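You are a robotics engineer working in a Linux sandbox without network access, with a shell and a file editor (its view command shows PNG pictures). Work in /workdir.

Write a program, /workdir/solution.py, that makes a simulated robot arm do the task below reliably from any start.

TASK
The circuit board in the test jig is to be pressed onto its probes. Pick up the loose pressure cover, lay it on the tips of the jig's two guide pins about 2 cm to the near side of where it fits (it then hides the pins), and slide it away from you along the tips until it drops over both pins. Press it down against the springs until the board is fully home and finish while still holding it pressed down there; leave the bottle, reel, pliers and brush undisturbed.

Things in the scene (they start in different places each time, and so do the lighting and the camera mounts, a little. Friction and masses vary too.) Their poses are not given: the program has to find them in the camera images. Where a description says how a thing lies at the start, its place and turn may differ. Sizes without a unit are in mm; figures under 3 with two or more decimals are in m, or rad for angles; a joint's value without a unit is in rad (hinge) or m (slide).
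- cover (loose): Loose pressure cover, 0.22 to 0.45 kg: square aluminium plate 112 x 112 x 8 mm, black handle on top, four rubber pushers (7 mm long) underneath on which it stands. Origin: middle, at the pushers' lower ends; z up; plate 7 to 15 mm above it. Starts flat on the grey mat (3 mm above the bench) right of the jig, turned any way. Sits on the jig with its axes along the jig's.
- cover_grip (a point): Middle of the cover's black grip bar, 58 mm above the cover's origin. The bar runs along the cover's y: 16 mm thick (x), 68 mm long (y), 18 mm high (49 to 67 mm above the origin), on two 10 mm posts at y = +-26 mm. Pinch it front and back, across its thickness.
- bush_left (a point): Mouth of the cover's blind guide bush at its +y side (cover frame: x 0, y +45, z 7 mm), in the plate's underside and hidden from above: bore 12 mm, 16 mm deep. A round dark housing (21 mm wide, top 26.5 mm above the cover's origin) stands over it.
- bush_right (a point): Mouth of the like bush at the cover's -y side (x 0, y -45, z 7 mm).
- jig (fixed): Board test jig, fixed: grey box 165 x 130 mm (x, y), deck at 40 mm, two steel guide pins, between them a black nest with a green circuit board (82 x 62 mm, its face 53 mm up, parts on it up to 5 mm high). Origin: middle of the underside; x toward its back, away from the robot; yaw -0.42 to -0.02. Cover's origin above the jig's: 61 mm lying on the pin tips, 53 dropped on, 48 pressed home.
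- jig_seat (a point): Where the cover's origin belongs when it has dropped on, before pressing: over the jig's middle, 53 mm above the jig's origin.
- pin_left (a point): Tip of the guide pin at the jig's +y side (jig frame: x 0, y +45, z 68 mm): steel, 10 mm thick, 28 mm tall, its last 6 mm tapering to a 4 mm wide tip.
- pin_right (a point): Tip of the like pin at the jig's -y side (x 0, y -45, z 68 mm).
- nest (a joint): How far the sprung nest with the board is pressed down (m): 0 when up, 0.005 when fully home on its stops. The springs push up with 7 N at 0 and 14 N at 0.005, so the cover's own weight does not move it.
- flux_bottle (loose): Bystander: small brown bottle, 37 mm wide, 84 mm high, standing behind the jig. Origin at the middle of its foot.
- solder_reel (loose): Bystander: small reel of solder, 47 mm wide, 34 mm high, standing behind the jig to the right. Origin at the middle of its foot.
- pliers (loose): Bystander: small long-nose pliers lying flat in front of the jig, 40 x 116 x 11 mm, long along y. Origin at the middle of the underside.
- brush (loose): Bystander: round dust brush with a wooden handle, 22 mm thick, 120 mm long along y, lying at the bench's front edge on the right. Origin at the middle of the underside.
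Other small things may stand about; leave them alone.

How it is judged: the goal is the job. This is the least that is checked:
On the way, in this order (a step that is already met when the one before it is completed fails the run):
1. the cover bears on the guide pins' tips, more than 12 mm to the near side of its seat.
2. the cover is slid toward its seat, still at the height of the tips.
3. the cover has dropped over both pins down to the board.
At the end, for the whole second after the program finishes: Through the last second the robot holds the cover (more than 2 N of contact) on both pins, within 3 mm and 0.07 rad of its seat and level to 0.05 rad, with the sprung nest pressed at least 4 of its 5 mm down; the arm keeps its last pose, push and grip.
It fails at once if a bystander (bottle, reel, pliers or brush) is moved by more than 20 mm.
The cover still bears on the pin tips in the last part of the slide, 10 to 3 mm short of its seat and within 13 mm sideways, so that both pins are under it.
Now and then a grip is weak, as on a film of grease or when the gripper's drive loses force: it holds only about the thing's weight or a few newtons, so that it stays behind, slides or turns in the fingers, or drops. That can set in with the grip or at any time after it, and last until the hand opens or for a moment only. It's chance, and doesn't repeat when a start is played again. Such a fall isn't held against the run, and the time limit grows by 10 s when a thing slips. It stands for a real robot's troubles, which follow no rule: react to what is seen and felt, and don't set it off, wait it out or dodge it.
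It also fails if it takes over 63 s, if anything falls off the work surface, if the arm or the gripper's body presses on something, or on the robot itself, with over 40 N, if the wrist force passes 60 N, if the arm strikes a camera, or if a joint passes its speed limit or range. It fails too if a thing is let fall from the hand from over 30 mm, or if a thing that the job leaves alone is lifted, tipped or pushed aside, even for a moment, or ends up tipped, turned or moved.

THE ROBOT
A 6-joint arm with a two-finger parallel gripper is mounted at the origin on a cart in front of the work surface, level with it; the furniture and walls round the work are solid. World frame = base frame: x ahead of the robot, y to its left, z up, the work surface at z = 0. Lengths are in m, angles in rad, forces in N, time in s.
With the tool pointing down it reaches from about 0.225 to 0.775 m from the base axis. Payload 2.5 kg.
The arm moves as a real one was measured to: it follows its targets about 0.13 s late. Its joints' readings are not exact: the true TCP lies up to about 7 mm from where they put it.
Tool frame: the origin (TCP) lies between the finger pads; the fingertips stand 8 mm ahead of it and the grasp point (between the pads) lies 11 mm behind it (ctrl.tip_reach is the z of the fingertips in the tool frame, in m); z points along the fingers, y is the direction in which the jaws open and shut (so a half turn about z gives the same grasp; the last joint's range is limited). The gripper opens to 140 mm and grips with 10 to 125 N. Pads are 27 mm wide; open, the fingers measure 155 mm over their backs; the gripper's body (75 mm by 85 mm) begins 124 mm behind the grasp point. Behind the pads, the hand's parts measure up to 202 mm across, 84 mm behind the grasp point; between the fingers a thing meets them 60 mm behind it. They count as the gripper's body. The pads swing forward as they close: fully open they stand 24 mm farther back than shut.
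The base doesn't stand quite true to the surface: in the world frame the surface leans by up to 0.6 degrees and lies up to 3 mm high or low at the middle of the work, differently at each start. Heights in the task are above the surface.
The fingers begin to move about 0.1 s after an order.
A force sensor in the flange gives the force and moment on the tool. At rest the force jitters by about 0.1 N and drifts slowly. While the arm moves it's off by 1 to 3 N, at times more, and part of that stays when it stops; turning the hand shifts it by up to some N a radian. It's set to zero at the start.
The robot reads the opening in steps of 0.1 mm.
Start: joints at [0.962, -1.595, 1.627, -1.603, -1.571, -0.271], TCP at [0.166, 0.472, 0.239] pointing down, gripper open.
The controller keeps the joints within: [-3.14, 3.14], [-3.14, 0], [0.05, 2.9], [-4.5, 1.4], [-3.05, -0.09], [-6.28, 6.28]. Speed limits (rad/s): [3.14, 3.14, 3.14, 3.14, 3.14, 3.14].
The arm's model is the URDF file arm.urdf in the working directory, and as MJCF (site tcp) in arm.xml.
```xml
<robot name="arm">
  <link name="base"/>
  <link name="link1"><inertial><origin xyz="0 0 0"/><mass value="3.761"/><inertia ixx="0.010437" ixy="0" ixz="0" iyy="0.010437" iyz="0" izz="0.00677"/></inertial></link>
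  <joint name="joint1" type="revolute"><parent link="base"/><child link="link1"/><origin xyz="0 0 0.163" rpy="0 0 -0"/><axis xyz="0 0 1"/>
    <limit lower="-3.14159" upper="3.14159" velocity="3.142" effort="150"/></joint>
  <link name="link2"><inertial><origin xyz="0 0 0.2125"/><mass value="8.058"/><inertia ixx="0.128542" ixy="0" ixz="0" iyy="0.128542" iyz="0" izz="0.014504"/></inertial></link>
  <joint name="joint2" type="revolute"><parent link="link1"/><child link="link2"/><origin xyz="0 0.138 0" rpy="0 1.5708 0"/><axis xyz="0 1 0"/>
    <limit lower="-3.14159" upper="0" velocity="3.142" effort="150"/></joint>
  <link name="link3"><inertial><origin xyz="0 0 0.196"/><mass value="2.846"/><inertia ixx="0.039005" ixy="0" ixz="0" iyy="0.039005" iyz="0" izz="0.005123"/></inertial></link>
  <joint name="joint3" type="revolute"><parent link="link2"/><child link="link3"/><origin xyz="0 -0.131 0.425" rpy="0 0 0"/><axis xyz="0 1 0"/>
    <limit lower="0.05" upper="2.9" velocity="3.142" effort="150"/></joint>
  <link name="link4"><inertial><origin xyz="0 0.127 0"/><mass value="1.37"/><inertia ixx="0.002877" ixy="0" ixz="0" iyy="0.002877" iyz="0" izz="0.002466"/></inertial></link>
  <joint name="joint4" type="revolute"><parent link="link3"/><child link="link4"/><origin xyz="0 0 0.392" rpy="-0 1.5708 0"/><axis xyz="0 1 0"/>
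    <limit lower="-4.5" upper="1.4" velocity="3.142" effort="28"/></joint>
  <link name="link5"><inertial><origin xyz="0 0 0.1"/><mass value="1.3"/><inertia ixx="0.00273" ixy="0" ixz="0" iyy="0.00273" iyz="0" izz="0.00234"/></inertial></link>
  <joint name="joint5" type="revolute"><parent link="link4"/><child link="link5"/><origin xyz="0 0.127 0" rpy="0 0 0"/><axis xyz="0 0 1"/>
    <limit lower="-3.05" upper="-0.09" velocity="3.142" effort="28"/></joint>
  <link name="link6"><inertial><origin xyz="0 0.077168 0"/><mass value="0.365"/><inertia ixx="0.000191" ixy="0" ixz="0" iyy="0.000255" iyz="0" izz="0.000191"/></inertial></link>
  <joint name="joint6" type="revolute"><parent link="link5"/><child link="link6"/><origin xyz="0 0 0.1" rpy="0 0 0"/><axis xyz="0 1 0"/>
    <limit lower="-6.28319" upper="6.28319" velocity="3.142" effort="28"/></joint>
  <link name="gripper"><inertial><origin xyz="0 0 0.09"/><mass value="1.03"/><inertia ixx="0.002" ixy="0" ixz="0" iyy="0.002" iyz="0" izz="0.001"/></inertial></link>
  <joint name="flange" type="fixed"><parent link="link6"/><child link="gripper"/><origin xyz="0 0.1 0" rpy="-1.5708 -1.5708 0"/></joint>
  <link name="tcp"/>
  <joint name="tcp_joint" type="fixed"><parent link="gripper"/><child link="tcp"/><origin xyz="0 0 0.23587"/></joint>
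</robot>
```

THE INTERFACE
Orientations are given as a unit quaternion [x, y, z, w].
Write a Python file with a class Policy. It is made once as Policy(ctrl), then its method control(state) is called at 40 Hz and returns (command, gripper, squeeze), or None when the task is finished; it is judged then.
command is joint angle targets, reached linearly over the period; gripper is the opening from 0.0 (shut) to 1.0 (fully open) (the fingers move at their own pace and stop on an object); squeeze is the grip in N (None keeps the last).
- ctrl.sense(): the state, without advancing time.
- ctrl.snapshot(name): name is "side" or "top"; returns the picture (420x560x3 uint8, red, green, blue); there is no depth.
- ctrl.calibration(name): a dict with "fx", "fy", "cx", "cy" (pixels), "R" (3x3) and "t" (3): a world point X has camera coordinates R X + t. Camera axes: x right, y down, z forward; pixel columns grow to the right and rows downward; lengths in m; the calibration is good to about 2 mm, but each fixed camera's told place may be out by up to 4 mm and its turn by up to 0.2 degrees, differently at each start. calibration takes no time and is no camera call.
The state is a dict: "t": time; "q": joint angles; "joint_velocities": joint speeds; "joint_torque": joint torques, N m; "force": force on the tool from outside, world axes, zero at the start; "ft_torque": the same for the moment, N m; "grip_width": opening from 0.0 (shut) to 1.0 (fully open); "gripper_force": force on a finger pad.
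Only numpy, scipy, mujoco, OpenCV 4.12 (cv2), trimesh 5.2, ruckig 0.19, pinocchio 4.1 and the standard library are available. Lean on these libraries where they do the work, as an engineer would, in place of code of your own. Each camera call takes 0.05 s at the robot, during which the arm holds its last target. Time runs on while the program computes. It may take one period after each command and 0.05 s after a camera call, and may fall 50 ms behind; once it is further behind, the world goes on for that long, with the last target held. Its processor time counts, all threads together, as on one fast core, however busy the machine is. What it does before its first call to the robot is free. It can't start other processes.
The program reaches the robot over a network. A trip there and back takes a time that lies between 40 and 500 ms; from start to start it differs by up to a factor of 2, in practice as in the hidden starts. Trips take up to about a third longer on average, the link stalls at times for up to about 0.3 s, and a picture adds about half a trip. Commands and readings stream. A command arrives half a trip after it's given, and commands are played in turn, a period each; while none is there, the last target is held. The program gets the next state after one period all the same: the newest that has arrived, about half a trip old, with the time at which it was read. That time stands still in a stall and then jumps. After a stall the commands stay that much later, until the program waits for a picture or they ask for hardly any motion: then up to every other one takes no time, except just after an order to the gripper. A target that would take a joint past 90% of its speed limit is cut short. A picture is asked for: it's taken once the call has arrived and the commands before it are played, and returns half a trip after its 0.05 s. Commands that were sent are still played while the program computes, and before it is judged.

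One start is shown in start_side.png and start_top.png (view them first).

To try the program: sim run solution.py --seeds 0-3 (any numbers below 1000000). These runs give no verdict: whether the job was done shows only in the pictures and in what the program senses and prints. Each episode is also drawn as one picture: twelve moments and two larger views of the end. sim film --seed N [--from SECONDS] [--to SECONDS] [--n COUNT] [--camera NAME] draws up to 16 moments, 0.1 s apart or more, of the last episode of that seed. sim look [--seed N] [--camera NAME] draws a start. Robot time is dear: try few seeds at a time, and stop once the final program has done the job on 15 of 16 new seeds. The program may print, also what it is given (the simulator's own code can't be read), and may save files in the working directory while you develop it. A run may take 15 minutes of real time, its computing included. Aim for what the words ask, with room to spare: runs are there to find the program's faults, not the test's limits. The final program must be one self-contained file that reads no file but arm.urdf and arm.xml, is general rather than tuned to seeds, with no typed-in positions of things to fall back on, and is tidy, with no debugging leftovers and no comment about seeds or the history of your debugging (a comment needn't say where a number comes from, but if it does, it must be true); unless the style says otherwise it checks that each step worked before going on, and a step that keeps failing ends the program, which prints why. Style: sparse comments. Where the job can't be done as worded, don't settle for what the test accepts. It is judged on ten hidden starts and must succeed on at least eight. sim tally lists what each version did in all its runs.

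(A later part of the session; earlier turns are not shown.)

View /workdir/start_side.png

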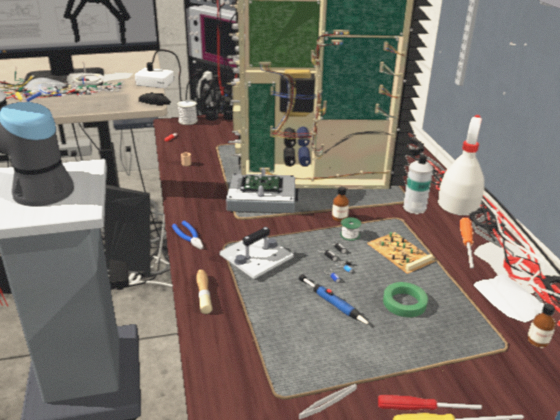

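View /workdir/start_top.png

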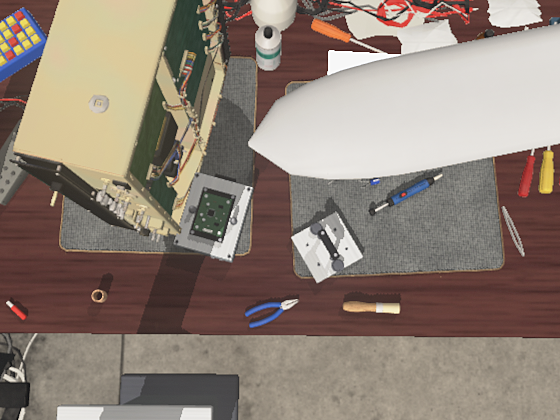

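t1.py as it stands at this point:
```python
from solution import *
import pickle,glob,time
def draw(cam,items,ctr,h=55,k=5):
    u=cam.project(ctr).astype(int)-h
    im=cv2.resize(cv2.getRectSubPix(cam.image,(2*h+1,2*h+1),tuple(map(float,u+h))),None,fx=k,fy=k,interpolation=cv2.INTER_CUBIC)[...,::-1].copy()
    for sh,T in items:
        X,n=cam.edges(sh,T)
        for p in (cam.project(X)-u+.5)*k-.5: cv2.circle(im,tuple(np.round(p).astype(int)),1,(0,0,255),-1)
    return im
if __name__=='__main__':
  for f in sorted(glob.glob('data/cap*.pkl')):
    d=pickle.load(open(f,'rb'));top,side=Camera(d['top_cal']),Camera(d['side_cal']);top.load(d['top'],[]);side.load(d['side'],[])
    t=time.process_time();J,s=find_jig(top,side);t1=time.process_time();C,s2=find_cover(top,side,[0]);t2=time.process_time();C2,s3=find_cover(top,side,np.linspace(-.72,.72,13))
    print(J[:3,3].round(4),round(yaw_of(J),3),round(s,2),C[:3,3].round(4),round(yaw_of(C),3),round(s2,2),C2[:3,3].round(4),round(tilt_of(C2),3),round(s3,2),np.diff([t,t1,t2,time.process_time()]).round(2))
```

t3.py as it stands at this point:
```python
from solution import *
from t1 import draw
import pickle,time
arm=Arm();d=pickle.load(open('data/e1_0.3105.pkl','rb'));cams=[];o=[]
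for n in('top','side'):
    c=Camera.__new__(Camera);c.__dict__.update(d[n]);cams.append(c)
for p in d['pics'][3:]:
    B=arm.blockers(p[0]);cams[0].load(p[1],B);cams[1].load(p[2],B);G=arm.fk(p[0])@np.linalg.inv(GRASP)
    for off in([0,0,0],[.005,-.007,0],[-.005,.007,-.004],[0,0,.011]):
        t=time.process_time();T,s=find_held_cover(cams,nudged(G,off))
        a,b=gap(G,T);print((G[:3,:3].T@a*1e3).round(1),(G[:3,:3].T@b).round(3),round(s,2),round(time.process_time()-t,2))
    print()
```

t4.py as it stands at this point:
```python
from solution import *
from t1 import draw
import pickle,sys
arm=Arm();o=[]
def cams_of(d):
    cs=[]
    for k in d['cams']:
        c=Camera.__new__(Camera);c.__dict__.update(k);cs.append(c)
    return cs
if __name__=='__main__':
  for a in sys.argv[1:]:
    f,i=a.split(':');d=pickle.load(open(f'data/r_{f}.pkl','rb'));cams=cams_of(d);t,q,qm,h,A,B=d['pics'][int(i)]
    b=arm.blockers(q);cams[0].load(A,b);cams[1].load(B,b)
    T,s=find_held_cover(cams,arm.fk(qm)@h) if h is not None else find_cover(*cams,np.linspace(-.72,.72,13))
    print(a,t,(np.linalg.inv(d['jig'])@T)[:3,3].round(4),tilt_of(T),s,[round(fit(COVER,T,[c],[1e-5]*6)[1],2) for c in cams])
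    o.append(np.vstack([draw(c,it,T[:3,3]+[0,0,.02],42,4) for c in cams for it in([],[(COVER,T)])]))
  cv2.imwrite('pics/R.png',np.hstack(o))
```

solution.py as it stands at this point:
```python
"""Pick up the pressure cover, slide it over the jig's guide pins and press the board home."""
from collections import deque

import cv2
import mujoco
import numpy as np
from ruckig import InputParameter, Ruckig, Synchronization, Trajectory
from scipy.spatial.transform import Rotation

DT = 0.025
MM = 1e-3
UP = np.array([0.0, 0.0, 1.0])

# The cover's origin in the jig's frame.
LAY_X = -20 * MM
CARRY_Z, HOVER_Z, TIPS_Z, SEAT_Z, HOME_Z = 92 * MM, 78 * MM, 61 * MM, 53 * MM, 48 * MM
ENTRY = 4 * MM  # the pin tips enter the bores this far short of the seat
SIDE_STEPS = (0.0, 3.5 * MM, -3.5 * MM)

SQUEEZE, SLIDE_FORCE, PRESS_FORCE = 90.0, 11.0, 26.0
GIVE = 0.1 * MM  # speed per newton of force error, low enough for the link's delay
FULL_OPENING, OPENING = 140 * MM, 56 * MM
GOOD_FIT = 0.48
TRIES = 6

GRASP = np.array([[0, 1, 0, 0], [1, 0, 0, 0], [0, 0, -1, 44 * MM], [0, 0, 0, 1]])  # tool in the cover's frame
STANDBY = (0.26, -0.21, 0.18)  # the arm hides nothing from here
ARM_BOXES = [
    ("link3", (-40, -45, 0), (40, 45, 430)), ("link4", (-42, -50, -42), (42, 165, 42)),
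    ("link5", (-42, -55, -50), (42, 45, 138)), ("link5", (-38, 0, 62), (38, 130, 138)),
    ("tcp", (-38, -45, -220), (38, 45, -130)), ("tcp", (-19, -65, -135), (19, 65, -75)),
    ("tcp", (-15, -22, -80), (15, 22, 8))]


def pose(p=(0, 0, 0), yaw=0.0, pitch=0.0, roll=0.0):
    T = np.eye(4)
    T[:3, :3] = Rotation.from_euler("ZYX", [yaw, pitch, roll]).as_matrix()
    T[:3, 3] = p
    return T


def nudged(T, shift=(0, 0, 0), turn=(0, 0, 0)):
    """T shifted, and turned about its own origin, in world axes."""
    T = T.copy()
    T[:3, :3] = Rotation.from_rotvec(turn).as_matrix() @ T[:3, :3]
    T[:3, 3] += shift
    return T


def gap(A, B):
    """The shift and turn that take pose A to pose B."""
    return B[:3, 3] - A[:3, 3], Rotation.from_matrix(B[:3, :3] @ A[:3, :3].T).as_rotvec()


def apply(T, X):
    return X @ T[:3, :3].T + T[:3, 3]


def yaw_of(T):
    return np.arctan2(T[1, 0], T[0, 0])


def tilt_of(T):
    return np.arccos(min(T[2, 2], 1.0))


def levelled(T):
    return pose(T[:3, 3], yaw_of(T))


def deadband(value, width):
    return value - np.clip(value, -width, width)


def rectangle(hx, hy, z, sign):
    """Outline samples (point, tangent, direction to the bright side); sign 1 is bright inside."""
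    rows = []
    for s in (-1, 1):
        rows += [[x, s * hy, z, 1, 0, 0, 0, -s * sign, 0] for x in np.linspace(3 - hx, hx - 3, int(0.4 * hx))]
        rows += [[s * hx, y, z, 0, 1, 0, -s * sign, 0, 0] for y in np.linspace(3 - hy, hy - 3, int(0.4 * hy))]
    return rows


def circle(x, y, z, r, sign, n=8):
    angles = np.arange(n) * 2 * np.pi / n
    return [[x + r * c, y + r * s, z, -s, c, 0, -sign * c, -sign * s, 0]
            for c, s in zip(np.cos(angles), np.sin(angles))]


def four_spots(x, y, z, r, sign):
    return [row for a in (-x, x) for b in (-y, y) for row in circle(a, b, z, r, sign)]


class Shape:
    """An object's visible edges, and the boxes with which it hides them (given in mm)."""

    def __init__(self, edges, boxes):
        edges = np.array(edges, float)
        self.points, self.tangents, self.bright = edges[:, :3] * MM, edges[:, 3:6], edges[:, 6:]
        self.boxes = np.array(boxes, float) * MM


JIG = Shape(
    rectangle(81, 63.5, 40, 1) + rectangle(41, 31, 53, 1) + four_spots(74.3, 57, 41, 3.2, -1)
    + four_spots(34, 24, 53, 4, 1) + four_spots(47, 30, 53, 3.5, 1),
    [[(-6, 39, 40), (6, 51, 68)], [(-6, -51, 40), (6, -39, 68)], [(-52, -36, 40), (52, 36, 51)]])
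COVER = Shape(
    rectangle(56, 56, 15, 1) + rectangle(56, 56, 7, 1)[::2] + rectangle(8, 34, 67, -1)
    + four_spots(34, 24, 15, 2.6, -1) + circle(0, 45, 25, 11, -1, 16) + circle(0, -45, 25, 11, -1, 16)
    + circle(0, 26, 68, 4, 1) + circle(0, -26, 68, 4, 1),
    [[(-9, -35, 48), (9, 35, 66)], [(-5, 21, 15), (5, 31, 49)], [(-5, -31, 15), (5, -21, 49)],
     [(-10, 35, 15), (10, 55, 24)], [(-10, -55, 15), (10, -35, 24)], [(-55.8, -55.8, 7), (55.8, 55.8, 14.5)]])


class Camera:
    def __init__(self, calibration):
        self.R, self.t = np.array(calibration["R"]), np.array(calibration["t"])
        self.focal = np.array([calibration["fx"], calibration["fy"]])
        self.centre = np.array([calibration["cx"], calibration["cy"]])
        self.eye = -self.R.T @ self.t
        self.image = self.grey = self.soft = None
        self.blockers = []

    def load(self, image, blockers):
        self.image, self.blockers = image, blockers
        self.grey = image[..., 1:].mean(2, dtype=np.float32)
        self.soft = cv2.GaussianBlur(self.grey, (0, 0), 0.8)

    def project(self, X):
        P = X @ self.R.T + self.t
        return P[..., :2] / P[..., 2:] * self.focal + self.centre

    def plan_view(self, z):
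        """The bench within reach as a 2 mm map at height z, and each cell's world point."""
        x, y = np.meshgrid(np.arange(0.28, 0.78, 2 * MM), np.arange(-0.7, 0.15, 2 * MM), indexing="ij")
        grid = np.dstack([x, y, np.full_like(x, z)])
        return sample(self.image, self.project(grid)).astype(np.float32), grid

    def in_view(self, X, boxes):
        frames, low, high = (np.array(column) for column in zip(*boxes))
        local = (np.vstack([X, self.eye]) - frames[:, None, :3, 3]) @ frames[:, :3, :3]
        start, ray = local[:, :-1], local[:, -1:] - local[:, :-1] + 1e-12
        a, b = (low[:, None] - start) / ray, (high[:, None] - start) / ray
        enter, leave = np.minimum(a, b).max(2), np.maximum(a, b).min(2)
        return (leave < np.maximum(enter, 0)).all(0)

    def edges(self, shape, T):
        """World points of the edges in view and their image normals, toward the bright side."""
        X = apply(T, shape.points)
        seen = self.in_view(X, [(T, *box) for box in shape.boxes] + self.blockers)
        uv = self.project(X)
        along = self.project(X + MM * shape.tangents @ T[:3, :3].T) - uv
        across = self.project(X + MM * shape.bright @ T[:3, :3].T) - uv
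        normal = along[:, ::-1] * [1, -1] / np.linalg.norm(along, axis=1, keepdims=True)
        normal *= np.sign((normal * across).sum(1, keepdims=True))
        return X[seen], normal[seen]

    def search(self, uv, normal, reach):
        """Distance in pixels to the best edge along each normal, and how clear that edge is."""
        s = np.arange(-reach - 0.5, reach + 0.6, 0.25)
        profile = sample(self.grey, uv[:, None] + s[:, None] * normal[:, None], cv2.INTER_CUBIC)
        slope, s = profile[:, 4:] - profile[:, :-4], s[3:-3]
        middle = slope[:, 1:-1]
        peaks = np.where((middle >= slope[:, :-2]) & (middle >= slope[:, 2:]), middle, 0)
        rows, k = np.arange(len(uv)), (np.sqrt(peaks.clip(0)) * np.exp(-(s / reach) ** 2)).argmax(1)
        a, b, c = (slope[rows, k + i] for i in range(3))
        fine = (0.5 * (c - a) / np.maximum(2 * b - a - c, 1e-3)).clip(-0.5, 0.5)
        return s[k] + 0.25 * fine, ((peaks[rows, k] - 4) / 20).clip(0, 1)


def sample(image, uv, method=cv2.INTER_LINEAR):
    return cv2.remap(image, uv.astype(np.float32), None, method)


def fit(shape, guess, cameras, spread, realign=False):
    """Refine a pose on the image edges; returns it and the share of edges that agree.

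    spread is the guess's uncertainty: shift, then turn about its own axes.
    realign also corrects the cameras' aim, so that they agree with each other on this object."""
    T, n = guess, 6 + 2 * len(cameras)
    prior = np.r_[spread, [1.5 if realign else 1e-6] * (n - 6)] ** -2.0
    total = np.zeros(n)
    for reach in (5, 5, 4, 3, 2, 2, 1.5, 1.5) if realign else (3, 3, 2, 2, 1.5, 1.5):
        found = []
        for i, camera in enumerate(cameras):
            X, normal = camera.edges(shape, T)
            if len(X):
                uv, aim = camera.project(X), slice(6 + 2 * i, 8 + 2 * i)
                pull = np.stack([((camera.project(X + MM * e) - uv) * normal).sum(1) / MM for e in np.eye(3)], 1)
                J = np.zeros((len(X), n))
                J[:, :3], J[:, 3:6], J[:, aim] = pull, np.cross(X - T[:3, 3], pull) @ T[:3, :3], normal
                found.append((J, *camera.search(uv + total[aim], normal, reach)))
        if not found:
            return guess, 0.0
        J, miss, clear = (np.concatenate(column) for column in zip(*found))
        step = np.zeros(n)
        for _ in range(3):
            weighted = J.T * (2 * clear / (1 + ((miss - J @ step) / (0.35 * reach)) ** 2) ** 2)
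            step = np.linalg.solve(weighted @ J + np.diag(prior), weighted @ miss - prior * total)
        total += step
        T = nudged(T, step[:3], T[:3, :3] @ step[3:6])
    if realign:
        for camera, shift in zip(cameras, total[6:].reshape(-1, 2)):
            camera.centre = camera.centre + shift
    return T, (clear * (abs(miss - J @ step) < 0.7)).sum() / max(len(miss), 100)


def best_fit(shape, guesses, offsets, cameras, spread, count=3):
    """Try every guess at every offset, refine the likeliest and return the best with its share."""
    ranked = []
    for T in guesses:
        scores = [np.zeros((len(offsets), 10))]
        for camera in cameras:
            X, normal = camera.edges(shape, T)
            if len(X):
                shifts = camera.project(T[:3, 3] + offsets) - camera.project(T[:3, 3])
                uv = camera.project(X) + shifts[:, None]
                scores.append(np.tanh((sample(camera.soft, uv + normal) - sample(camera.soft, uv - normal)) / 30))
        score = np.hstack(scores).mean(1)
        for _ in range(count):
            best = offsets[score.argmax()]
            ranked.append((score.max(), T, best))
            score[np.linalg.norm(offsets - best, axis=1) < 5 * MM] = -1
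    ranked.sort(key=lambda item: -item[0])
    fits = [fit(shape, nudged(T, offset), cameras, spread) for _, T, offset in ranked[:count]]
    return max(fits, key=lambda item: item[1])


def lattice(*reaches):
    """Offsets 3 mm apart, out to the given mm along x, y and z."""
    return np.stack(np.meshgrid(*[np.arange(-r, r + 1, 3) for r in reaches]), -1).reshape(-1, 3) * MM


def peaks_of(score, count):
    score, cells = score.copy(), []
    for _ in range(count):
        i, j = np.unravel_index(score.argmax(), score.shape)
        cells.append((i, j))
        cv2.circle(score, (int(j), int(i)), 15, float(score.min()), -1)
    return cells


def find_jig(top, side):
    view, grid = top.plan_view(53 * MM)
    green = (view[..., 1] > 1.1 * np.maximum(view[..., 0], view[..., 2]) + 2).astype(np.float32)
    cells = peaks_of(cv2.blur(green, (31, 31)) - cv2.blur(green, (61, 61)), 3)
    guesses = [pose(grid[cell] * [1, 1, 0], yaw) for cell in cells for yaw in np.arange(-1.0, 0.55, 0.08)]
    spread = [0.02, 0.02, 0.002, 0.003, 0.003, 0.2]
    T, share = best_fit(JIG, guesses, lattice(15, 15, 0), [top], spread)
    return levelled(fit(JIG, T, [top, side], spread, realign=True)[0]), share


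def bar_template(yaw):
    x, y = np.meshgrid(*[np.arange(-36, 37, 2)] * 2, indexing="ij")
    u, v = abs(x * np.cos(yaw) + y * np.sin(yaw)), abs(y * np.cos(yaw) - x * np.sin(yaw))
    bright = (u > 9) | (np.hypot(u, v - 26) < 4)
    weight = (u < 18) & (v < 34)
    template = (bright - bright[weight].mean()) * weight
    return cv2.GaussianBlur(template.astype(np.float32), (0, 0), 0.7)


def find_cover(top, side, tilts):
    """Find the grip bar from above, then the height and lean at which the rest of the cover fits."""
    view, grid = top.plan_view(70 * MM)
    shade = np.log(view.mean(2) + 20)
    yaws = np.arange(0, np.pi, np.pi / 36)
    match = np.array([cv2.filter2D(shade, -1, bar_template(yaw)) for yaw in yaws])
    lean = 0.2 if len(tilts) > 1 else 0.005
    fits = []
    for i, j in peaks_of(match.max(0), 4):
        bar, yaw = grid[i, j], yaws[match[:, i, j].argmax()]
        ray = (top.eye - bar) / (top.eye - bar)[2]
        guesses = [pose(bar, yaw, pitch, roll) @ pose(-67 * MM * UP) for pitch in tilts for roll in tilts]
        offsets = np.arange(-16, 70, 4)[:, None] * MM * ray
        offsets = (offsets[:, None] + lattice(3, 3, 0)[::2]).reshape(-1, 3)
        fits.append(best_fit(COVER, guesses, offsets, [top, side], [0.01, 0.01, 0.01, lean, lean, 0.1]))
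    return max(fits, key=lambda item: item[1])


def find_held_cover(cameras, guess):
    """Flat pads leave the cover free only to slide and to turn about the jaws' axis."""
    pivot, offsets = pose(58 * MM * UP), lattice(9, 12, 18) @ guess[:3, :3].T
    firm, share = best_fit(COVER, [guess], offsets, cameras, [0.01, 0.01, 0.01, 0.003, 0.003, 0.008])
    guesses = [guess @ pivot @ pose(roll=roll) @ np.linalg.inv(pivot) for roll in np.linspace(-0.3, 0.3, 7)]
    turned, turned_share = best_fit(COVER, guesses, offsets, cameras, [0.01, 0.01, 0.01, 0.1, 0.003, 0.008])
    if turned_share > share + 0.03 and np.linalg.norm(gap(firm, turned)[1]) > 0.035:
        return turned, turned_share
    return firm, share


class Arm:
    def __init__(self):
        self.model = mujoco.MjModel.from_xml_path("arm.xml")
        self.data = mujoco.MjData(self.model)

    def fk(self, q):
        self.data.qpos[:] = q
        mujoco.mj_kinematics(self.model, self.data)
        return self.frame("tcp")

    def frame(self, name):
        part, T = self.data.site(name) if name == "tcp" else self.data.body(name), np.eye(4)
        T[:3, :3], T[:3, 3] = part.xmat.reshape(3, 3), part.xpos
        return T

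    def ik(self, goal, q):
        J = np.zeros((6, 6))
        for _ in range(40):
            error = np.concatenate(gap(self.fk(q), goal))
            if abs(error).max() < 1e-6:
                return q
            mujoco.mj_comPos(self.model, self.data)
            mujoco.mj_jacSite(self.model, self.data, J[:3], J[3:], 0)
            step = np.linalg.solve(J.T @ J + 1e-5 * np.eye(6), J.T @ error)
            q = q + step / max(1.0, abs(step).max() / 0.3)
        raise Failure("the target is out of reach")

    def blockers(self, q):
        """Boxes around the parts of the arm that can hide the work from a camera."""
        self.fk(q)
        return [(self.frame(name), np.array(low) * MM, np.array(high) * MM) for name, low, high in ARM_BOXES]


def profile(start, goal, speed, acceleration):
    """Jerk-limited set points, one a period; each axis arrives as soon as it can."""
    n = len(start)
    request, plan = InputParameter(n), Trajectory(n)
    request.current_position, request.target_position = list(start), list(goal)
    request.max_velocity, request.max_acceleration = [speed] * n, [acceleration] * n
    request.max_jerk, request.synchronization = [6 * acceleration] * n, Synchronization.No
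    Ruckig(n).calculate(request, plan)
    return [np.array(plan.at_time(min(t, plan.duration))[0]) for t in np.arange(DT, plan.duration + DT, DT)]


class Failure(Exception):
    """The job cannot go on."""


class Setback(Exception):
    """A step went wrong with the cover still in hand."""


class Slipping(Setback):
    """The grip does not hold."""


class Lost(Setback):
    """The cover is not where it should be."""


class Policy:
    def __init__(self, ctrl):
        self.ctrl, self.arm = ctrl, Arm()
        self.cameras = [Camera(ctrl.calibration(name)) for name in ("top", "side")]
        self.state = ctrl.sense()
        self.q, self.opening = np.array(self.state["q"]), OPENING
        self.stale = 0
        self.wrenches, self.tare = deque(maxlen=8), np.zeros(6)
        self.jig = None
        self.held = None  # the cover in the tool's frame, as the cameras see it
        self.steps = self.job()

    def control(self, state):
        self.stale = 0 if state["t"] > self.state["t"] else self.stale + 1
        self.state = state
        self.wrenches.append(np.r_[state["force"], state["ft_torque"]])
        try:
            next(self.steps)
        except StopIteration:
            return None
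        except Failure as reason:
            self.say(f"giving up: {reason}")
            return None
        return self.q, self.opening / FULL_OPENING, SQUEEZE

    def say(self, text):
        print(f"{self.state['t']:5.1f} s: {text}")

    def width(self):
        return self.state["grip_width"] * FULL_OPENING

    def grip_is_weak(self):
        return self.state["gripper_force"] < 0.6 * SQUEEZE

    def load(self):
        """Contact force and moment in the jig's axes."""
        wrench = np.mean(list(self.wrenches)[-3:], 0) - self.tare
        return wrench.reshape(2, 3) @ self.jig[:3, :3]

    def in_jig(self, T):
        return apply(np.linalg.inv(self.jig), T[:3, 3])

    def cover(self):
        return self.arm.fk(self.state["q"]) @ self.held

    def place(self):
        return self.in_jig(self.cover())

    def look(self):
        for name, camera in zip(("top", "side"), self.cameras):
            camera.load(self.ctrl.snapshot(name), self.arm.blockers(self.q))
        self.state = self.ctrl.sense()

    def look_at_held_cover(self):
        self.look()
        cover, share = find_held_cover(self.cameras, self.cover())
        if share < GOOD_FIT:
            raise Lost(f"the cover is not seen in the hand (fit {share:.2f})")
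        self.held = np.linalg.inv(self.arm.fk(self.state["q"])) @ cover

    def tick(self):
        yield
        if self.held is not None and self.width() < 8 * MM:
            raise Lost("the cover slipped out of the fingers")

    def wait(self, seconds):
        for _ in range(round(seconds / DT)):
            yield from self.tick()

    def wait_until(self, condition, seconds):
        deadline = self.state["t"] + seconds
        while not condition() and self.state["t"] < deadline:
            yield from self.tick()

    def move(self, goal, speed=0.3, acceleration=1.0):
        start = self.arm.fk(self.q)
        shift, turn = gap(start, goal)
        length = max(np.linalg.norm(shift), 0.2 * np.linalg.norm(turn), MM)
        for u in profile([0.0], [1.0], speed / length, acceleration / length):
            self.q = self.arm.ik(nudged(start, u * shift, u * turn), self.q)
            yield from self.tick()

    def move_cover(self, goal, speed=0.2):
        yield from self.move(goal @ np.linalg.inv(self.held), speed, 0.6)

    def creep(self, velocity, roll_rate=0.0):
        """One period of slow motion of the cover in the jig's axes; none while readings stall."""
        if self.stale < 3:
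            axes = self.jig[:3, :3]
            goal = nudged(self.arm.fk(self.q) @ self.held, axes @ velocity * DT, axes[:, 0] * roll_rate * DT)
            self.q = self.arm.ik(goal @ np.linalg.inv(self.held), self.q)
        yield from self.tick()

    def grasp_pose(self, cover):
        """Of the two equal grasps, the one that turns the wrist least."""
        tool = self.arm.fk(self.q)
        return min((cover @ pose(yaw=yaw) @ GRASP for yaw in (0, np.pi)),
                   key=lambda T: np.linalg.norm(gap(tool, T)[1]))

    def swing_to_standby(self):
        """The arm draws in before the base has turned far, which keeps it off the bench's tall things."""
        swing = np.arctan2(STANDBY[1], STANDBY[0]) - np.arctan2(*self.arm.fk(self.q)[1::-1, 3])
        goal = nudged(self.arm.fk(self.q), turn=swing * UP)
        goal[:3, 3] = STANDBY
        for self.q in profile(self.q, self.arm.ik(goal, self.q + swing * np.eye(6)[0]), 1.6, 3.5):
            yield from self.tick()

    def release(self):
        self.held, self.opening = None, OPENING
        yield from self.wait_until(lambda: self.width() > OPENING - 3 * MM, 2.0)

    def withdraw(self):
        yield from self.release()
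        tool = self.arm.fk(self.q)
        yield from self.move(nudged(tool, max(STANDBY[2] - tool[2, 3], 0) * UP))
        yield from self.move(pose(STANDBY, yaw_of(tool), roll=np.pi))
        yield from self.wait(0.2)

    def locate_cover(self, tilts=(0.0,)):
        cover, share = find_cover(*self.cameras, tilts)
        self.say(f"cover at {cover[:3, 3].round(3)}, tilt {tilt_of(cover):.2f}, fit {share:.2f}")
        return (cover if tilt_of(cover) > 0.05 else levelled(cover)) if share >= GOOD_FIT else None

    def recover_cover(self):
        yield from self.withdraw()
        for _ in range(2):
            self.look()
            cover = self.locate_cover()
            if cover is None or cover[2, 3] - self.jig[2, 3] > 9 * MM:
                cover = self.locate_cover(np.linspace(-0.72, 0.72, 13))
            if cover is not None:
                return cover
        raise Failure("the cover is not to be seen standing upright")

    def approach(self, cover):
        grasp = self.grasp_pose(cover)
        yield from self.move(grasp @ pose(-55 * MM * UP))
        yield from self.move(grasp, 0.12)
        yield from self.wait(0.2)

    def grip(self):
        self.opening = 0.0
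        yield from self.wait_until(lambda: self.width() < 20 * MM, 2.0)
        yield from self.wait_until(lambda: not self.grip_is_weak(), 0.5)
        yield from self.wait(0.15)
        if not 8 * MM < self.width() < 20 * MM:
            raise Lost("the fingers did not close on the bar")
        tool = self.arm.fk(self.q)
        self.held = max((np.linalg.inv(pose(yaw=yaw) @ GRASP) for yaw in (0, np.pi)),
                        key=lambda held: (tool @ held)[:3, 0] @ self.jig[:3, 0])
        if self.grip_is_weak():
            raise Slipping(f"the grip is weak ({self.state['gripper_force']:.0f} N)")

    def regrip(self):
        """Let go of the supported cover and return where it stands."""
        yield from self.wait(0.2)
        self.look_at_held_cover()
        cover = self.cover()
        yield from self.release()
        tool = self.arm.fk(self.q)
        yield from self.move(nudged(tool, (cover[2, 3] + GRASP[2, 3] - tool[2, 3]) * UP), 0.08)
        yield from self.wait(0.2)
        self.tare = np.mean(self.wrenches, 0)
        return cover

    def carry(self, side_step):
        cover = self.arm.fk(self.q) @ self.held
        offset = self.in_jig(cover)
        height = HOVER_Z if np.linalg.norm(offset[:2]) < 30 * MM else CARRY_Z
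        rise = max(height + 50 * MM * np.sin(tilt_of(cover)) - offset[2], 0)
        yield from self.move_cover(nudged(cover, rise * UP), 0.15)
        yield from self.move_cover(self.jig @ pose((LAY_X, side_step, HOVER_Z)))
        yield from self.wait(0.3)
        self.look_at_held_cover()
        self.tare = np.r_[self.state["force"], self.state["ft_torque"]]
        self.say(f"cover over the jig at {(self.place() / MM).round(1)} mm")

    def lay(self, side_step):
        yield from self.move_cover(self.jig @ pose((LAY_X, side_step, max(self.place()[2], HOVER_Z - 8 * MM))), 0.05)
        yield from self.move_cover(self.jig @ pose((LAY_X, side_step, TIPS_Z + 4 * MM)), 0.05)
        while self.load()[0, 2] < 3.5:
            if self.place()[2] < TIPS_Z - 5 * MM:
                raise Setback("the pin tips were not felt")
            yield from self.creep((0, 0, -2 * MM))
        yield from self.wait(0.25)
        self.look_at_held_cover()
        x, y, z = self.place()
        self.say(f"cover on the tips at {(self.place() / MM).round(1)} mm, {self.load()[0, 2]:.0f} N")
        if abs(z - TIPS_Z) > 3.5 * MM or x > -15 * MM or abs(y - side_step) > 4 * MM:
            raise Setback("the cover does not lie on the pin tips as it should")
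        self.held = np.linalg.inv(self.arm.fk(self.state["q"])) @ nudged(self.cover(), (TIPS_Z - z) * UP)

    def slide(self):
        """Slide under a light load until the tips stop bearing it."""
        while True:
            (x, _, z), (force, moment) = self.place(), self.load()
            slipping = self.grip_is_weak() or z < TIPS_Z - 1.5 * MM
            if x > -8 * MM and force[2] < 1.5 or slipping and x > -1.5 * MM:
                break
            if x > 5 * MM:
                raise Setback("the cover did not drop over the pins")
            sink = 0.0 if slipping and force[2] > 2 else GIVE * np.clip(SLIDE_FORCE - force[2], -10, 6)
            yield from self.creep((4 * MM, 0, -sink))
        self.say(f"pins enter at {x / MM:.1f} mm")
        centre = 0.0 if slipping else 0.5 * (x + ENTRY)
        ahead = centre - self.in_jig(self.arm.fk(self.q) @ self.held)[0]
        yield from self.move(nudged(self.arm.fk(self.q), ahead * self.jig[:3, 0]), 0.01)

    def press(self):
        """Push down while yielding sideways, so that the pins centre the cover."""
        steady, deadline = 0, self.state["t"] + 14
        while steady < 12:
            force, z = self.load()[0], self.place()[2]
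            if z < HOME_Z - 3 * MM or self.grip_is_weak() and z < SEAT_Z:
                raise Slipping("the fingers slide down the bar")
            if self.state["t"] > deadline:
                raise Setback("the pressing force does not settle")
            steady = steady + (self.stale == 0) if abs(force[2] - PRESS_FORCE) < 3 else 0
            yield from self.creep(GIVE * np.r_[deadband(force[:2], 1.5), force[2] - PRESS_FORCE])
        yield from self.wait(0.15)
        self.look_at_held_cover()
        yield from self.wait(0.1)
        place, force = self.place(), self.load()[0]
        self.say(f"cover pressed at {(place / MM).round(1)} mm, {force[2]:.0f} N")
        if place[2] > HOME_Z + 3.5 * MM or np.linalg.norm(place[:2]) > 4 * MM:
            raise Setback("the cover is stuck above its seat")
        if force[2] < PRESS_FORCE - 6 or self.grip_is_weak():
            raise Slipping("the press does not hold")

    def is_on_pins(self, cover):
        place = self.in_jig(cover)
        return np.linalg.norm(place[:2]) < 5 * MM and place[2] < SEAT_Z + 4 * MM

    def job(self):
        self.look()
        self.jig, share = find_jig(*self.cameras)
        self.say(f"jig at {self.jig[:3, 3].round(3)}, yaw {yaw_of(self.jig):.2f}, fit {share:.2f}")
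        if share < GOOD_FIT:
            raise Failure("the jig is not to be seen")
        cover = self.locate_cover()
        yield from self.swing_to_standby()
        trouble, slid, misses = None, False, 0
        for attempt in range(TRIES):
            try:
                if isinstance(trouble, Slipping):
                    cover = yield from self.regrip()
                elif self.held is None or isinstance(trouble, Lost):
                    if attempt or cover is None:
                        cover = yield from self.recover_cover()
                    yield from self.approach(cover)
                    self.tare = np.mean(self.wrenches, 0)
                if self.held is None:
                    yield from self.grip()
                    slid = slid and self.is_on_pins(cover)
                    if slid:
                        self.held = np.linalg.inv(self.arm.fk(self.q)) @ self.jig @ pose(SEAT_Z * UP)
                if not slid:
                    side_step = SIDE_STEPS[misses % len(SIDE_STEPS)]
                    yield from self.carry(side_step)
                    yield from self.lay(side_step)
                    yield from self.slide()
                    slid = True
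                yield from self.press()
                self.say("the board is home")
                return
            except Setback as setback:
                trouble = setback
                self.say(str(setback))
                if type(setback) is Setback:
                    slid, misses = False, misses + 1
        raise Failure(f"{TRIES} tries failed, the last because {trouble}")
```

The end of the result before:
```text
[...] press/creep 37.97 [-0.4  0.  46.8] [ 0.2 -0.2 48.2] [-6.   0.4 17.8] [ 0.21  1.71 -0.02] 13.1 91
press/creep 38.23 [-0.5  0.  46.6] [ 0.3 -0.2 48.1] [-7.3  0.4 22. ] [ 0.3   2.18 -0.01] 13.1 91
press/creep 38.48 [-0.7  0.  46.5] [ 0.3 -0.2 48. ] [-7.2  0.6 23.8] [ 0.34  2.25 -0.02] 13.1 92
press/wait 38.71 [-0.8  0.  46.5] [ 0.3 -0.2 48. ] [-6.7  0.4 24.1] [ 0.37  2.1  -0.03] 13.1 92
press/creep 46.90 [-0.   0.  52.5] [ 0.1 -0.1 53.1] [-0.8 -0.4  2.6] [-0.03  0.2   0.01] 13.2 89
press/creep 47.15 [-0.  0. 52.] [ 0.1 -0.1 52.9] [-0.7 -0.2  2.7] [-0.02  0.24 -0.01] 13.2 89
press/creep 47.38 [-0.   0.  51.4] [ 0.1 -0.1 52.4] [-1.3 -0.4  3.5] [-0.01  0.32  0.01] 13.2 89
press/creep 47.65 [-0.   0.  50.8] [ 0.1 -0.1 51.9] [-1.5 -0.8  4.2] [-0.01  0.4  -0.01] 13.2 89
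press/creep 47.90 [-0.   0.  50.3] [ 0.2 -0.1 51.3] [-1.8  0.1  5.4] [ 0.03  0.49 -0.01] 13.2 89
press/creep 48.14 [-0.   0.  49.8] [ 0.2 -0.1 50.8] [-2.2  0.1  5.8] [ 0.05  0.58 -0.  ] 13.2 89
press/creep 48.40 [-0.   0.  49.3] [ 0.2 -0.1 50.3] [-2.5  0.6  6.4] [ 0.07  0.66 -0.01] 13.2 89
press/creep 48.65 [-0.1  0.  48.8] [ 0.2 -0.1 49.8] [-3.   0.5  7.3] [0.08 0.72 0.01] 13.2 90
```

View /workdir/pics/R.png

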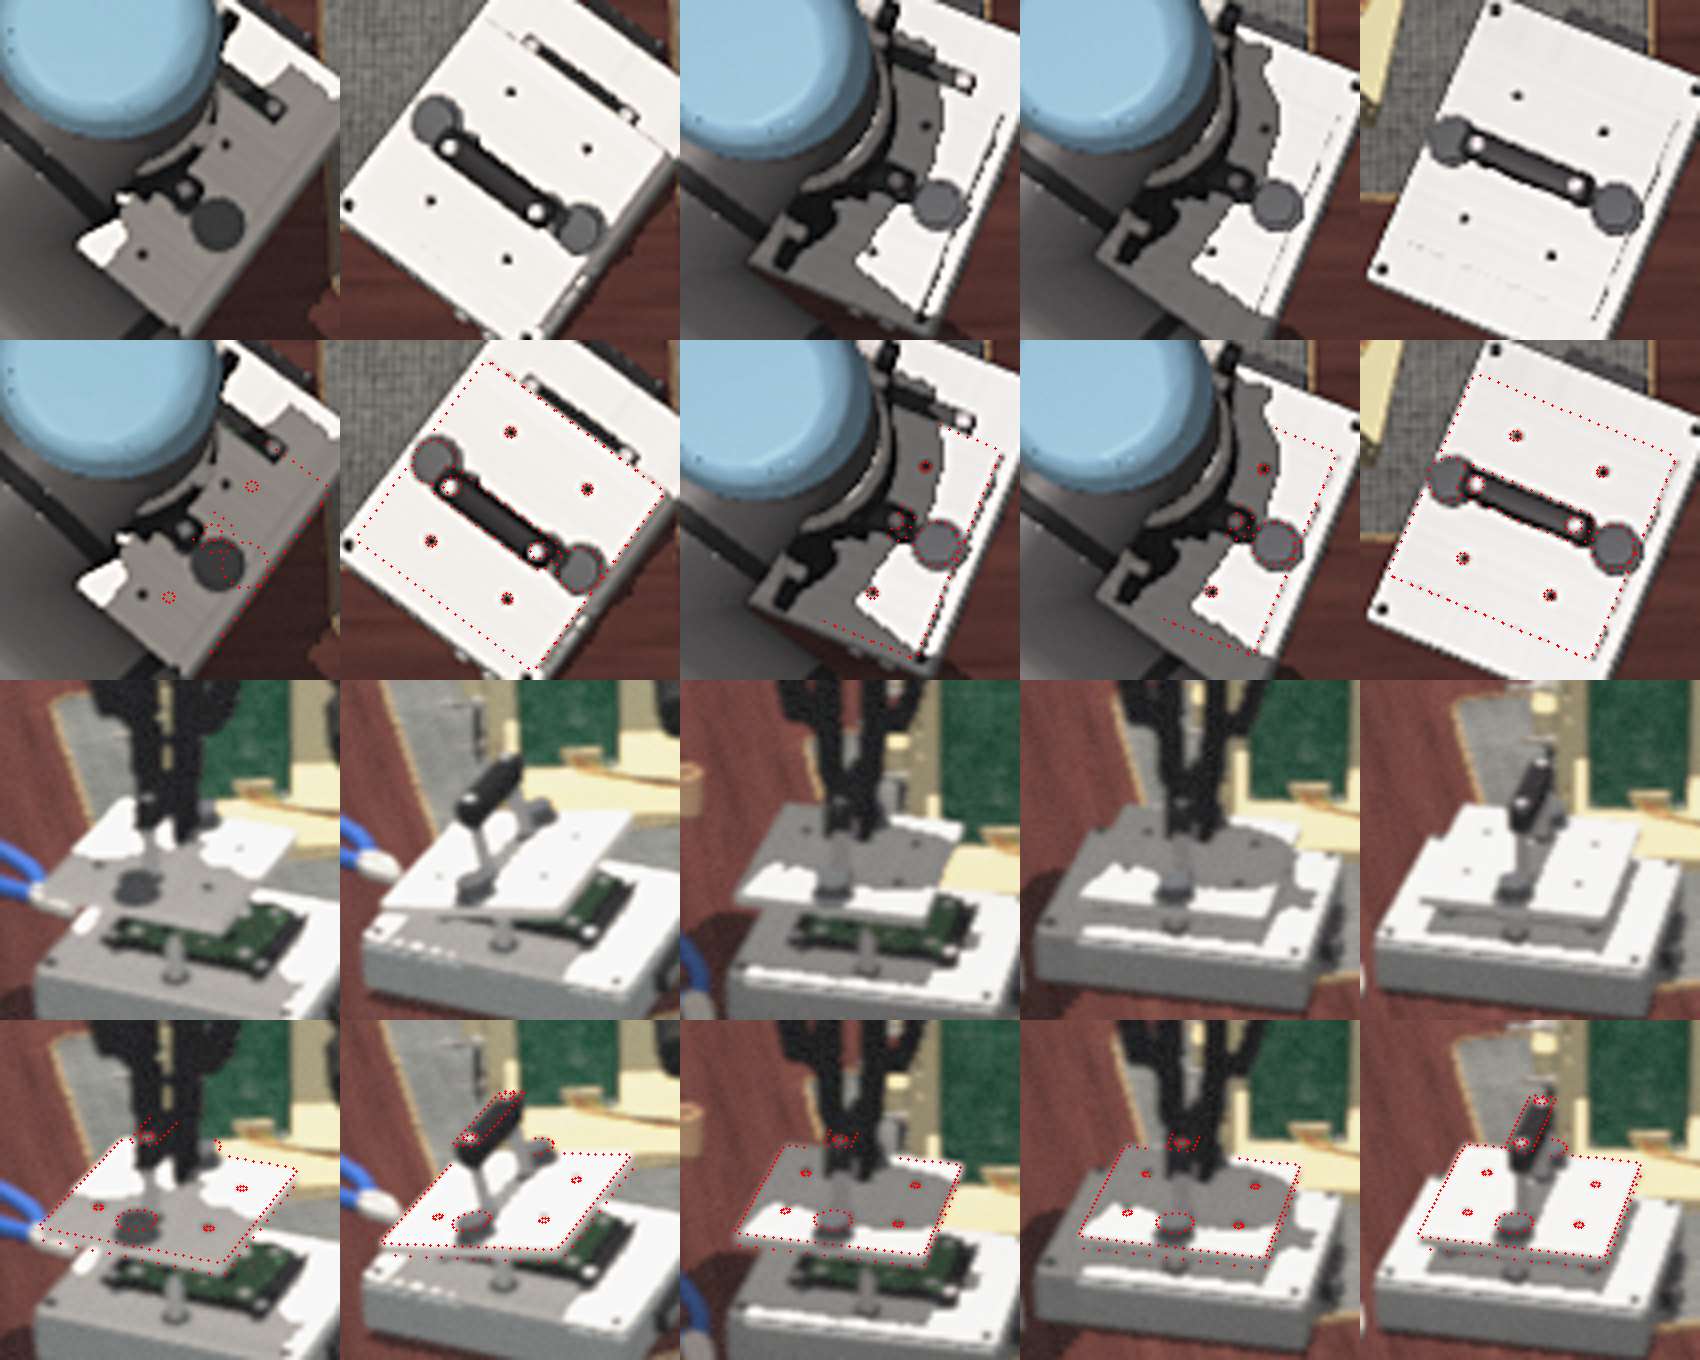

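```bash
cd /workdir; python - <<'E'
s=open('solution.py').read()
a=s.index("def rectangle(");b=s.index("class Camera:")
s=s[:a]+'''def rectangle(hx, hy, z, sign, facing=0):
    """Outline samples: point, tangent, direction to the bright side, facing.

    sign 1 is bright inside. facing 1 or -1 shows only where the bright side is toward or away from the camera."""
    rows = []
    for s in (-1, 1):
        for x in np.linspace(3 - hx, hx - 3, int(0.4 * hx)):
            rows.append([x, s * hy, z, 1, 0, 0, 0, -s * sign, 0, facing])
        for y in np.linspace(3 - hy, hy - 3, int(0.4 * hy)):
            rows.append([s * hx, y, z, 0, 1, 0, -s * sign, 0, 0, facing])
    return rows


def circle(x, y, z, r, sign, facing=0, n=8):
    angles = np.arange(n) * 2 * np.pi / n
    return [[x + r * c, y + r * s, z, -s, c, 0, -sign * c, -sign * s, 0, facing]
            for c, s in zip(np.cos(angles), np.sin(angles))]


def four_spots(x, y, z, r, sign):
    return [row for a in (-x, x) for b in (-y, y) for row in circle(a, b, z, r, sign)]


def housing(y):
    return circle(0, y, 26.5, 11.5, -1, -1, 32) + circle(0, y, 15, 11.5, -1, 1, 32)


class Shape:
    """An object's edges, and the boxes with which it hides them (given in mm)."""

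    def __init__(self, edges, boxes):
        edges = np.array(edges, float)
        self.points, self.tangents, self.bright, self.facing = edges[:, :3] * MM, *np.hsplit(edges[:, 3:], [3, 6])
        self.boxes = np.array(boxes, float) * MM


JIG = Shape(
    rectangle(81, 63.5, 40, 1) + rectangle(41, 31, 53, 1) + four_spots(74.3, 57, 41, 3.2, -1)
    + four_spots(34, 24, 53, 4, 1) + four_spots(47, 30, 53, 3.5, 1),
    [[(-6, 39, 40), (6, 51, 68)], [(-6, -51, 40), (6, -39, 68)], [(-52, -36, 40), (52, 36, 51)]])
MARKS = (four_spots(34, 24, 15, 2.6, -1) + housing(45) + housing(-45) + circle(0, 26, 68, 4, 1)
         + circle(0, -26, 68, 4, 1) + rectangle(8, 34, 67, -1, -1) + rectangle(8, 34, 49, -1, 1))
HANDLE = [[(-7.9, -33.9, 49), (7.9, 33.9, 66)], [(-5, 21, 15), (5, 31, 49)], [(-5, -31, 15), (5, -21, 49)],
          [(-8, 37, 15), (8, 53, 26)], [(-8, -53, 15), (8, -37, 26)]]
COVER = Shape(MARKS + rectangle(56, 56, 15, 1) + rectangle(56, 56, 7, 1, -1)[::2], HANDLE)
COVER_MARKS = Shape(MARKS, HANDLE)  # from above, the plate's outline is lost against the jig's deck


'''+s[b:]
s=s.replace("""        X = apply(T, shape.points)
        seen = self.in_view(X, [(T, *box) for box in shape.boxes] + self.blockers)
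""","""        X, bright = apply(T, shape.points), shape.bright @ T[:3, :3].T
        seen = (shape.facing * bright * (self.eye - X)).sum(1) >= 0
        seen &= self.in_view(X, [(T, *box) for box in shape.boxes] + self.blockers)
""").replace("X + MM * shape.bright @ T[:3, :3].T","X + MM * bright")
s=s.replace("def fit(shape, guess, cameras, spread,","def fit(views, guess, spread,").replace("6 + 2 * len(cameras)","6 + 2 * len(views)").replace("for i, camera in enumerate(cameras):","for i, (camera, shape) in enumerate(views):").replace("for camera, shift in zip(cameras, total","for (camera, _), shift in zip(views, total")
s=s.replace("""    spread is the guess's""","""    views pairs each camera with the shape to look for. spread is the guess's""").replace("uncertainty: shift, then turn about its own axes.\n    realign also corrects","uncertainty: shift, then turn\n    about its own axes. realign also corrects").replace("aim, so that they agree with each other on this object","aim, so that they agree on this object")
s=s.replace("def best_fit(shape, guesses, offsets, cameras, spread,","def best_fit(views, guesses, offsets, spread,")
s=s.replace("""        scores = [np.zeros((len(offsets), 10))]
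        for camera in cameras:""","""        score = np.zeros(len(offsets))
        for camera, shape in views:""").replace("""                scores.append(np.tanh((sample(camera.soft, uv + normal) - sample(camera.soft, uv - normal)) / 30))
        score = np.hstack(scores).mean(1)
""","""                contrast = sample(camera.soft, uv + normal) - sample(camera.soft, uv - normal)
                score += np.tanh(contrast / 30).sum(1) / (len(X) + 20)
""").replace("< 5 * MM] = -1","< 5 * MM] = -np.inf")
s=s.replace("fit(shape, nudged(T, offset), cameras, spread)","fit(views, nudged(T, offset), spread)")
s=s.replace("best_fit(JIG, guesses, lattice(15, 15, 0), [top], spread)","best_fit([(top, JIG)], guesses, lattice(15, 15, 0), spread)").replace("fit(JIG, T, [top, side], spread,","fit([(top, JIG), (side, JIG)], T, spread,")
s=s.replace("best_fit(COVER, guesses, offsets, [top, side], [0.01, 0.01, 0.01, lean, lean, 0.1])","best_fit([(top, COVER), (side, COVER)], guesses, offsets, [0.01, 0.01, 0.01, lean, lean, 0.1])")
s=s.replace("def find_held_cover(cameras, guess)","def find_held_cover(top, side, guess)").replace("find_held_cover(self.cameras,","find_held_cover(*self.cameras,")
s=s.replace("    pivot, offsets =","    views = [(top, COVER_MARKS), (side, COVER)]\n    pivot, offsets =").replace("best_fit(COVER, [guess], offsets, cameras,","best_fit(views, [guess], offsets,").replace("best_fit(COVER, guesses, offsets, cameras,","best_fit(views, guesses, offsets,")
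open('solution.py','w').write(s)
E
sed -i 's/find_held_cover(cams,/find_held_cover(*cams,/; s/fit(COVER,T,\[c\],/fit([(c,COVER)],T,/' t3.py t4.py
cat > t5.py <<'E'
from solution import *
import solution as S
from t4 import cams_of
import pickle,glob,sys
np.set_printoptions(suppress=True,linewidth=200)
arm=Arm()
for f in sorted(glob.glob('data/r_*.pkl')) if len(sys.argv)<2 else sys.argv[1:]:
    d=pickle.load(open(f,'rb'));cams=cams_of(d);Ji=np.linalg.inv(d['jig']);print(f)
    for i,(t,q,qm,h,A,B) in enumerate(d['pics'][:7]):
        if h is None: continue
        b=arm.blockers(q);cams[0].load(A,b);cams[1].load(B,b);G=arm.fk(qm)@h
        r=[find_held_cover(*cams,nudged(G,o)) for o in([0,0,0],[.004,-.005,.007])];T,s=r[0]
        print(i,((Ji@G)[:3,3]*1e3).round(1),((Ji@T)[:3,3]*1e3).round(1),gap(G,T)[1].round(3),f'{s:.2f} d={np.linalg.norm(gap(T,r[1][0])[0])*1e3:.1f}',[f'{fit([v],T,[1e-5]*6)[1]:.2f}/{len(v[0].edges(v[1],T)[0])}' for v in((cams[0],COVER_MARKS),(cams[1],COVER))])
E
python t5.py; python t1.py
cat > t6.py <<'E'
from solution import *
import pickle,glob
R={}
for f in sorted(glob.glob('data/cap*.pkl')):
    d=pickle.load(open(f,'rb'));top,side=Camera(d['top_cal']),Camera(d['side_cal']);top.load(d['top'],[]);side.load(d['side'],[])
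    find_jig(top,side);C,_=find_cover(top,side,[0])
    for n,e in dict(htop=housing(45)[:32]+housing(-45)[:32],hbase=housing(45)[32:]+housing(-45)[32:],bartop=rectangle(8,34,67,-1,-1),barbot=rectangle(8,34,49,-1,1),pl=rectangle(56,56,15,1),plb=rectangle(56,56,7,1,-1)).items():
        for k,c in(('top',top),('side',side)):
            X,nn=c.edges(Shape(e,HANDLE),C);m,cl=c.search(c.project(X),nn,2);R.setdefault((n,k),[]).extend(m[cl>.8])
for k,v in R.items():print(k,len(v),np.percentile(v,[25,50,75]).round(2))
E
python t6.py
```

```text
data/r_0.2738.pkl
1 [-20.2  -0.   77.8] [-21.6  -0.8  78.3] [ 0.002 -0.     0.002] 0.61 d=0.1 ['0.42/65', '0.58/183']
2 [-19.8   0.   61.4] [-19.8  -0.7  61.6] [ 0.001 -0.     0.004] 0.64 d=0.1 ['0.50/65', '0.59/183']
3 [-0.1 -0.  47.9] [ 0.3 -0.2 48.3] [ 0.001 -0.001  0.001] 0.52 d=0.1 ['0.43/65', '0.46/182']
data/r_0.2793.pkl
1 [-20.3   0.   77.7] [-21.6   0.3  75.4] [ 0.001 -0.     0.003] 0.53 d=0.1 ['0.25/44', '0.51/184']
3 [-20.3   0.   77.7] [-20.    1.   77.4] [ 0.001 -0.     0.003] 0.53 d=0.1 ['0.13/39', '0.57/182']
5 [-20.3   0.   77.7] [-20.1   1.   77.2] [ 0.001 -0.     0.003] 0.54 d=1.1 ['0.16/39', '0.56/182']
data/r_0.2813.pkl
1 [-20.3   0.1  77.7] [-20.4  -1.4  76.1] [0.002 0.    0.003] 0.58 d=0.4 ['0.41/60', '0.56/182']
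2 [-19.9  -0.   59.6] [-19.7  -0.2  60. ] [ 0.002 -0.     0.004] 0.62 d=0.0 ['0.42/60', '0.60/181']
3 [-0.7  0.5 47.9] [-0.8  0.9 46.3] [ 0.001 -0.     0.003] 0.52 d=0.2 ['0.40/60', '0.48/180']
5 [ 0.2 -0.2 48. ] [-0.6  1.1 46.1] [ 0.001 -0.     0.004] 0.52 d=0.1 ['0.43/60', '0.47/179']
data/r_0.2870.pkl
2 [-20.3   0.1  77.6] [-22.9  -1.6  73.8] [-0.     0.001 -0.002] 0.66 d=0.0 ['0.30/55', '0.70/183']
3 [-19.9   0.   60.5] [-20.5  -0.6  60.6] [ 0.001  0.    -0.002] 0.60 d=0.1 ['0.34/52', '0.59/183']
4 [-0.   0.6 47.7] [ 0.  -0.4 47.8] [ 0.001  0.001 -0.002] 0.63 d=0.1 ['0.37/52', '0.61/172']
[ 0.5668 -0.1617 -0.003 ] -0.262 0.94 [ 4.853e-01 -4.857e-01  3.000e-04] 3.061 0.77 [ 4.853e-01 -4.855e-01  4.000e-04] 0.011 0.78 [0.39 0.71 5.78]
[ 0.493  -0.1464  0.0009] -0.603 0.97 [ 0.5176 -0.3976  0.0024] 2.041 0.69 [ 0.5174 -0.3972  0.0028] 0.022 0.69 [0.39 0.76 5.32]
[ 0.4986 -0.2473  0.0019] -0.637 0.98 [ 0.4815 -0.4164  0.0046] 0.134 0.76 [ 0.4815 -0.4161  0.0047] 0.029 0.78 [0.35 0.9  5.76]
[ 0.4717 -0.1853 -0.002 ] -0.404 0.97 [ 0.5151 -0.3951  0.0014] 1.9 0.7 [ 0.5156 -0.3954  0.0007] 0.027 0.7 [0.39 0.96 5.45]
[ 5.804e-01 -1.323e-01 -2.000e-04] -0.491 0.85 [ 0.501  -0.4144  0.0043] 1.508 0.73 [ 0.501  -0.4144  0.0043] 0.003 0.73 [0.31 1.04 5.82]
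[ 0.4433 -0.1195 -0.002 ] -0.529 0.97 [ 0.4745 -0.436  -0.0023] 1.212 0.75 [ 0.4745 -0.4356 -0.0017] 0.015 0.75 [0.36 0.96 5.83]
[ 0.5593 -0.2022 -0.    ] -0.554 0.97 [ 0.4722 -0.4249  0.003 ] 2.122 0.72 [ 0.4721 -0.4247  0.0033] 0.011 0.74 [0.35 0.95 5.64]
[ 0.431  -0.1304 -0.    ] -0.548 0.98 [ 0.4613 -0.4351  0.0017] 1.645 0.71 [ 0.4616 -0.4348  0.0019] 0.02 0.7 [0.36 0.9  6.1 ]
('htop', 'top') 175 [0.11 0.31 0.54]
('htop', 'side') 151 [-1.18 -0.97 -0.76]
('hbase', 'top') 169 [0.55 0.8  1.04]
('hbase', 'side') 215 [-0.22 -0.01  0.27]
('bartop', 'top') 128 [-0.54 -0.38 -0.24]
('bartop', 'side') 51 [-1.03 -0.81 -0.25]
('barbot', 'top') 122 [-0.44 -0.25  0.51]
('barbot', 'side') 112 [-1.55 -1.33 -1.08]
('pl', 'top') 660 [-0.33 -0.21 -0.11]
('pl', 'side') 539 [-0.7  -0.51 -0.27]
('plb', 'top') 318 [-0.09  0.01  0.13]
('plb', 'side') 335 [-0.02  0.14  0.37]
```

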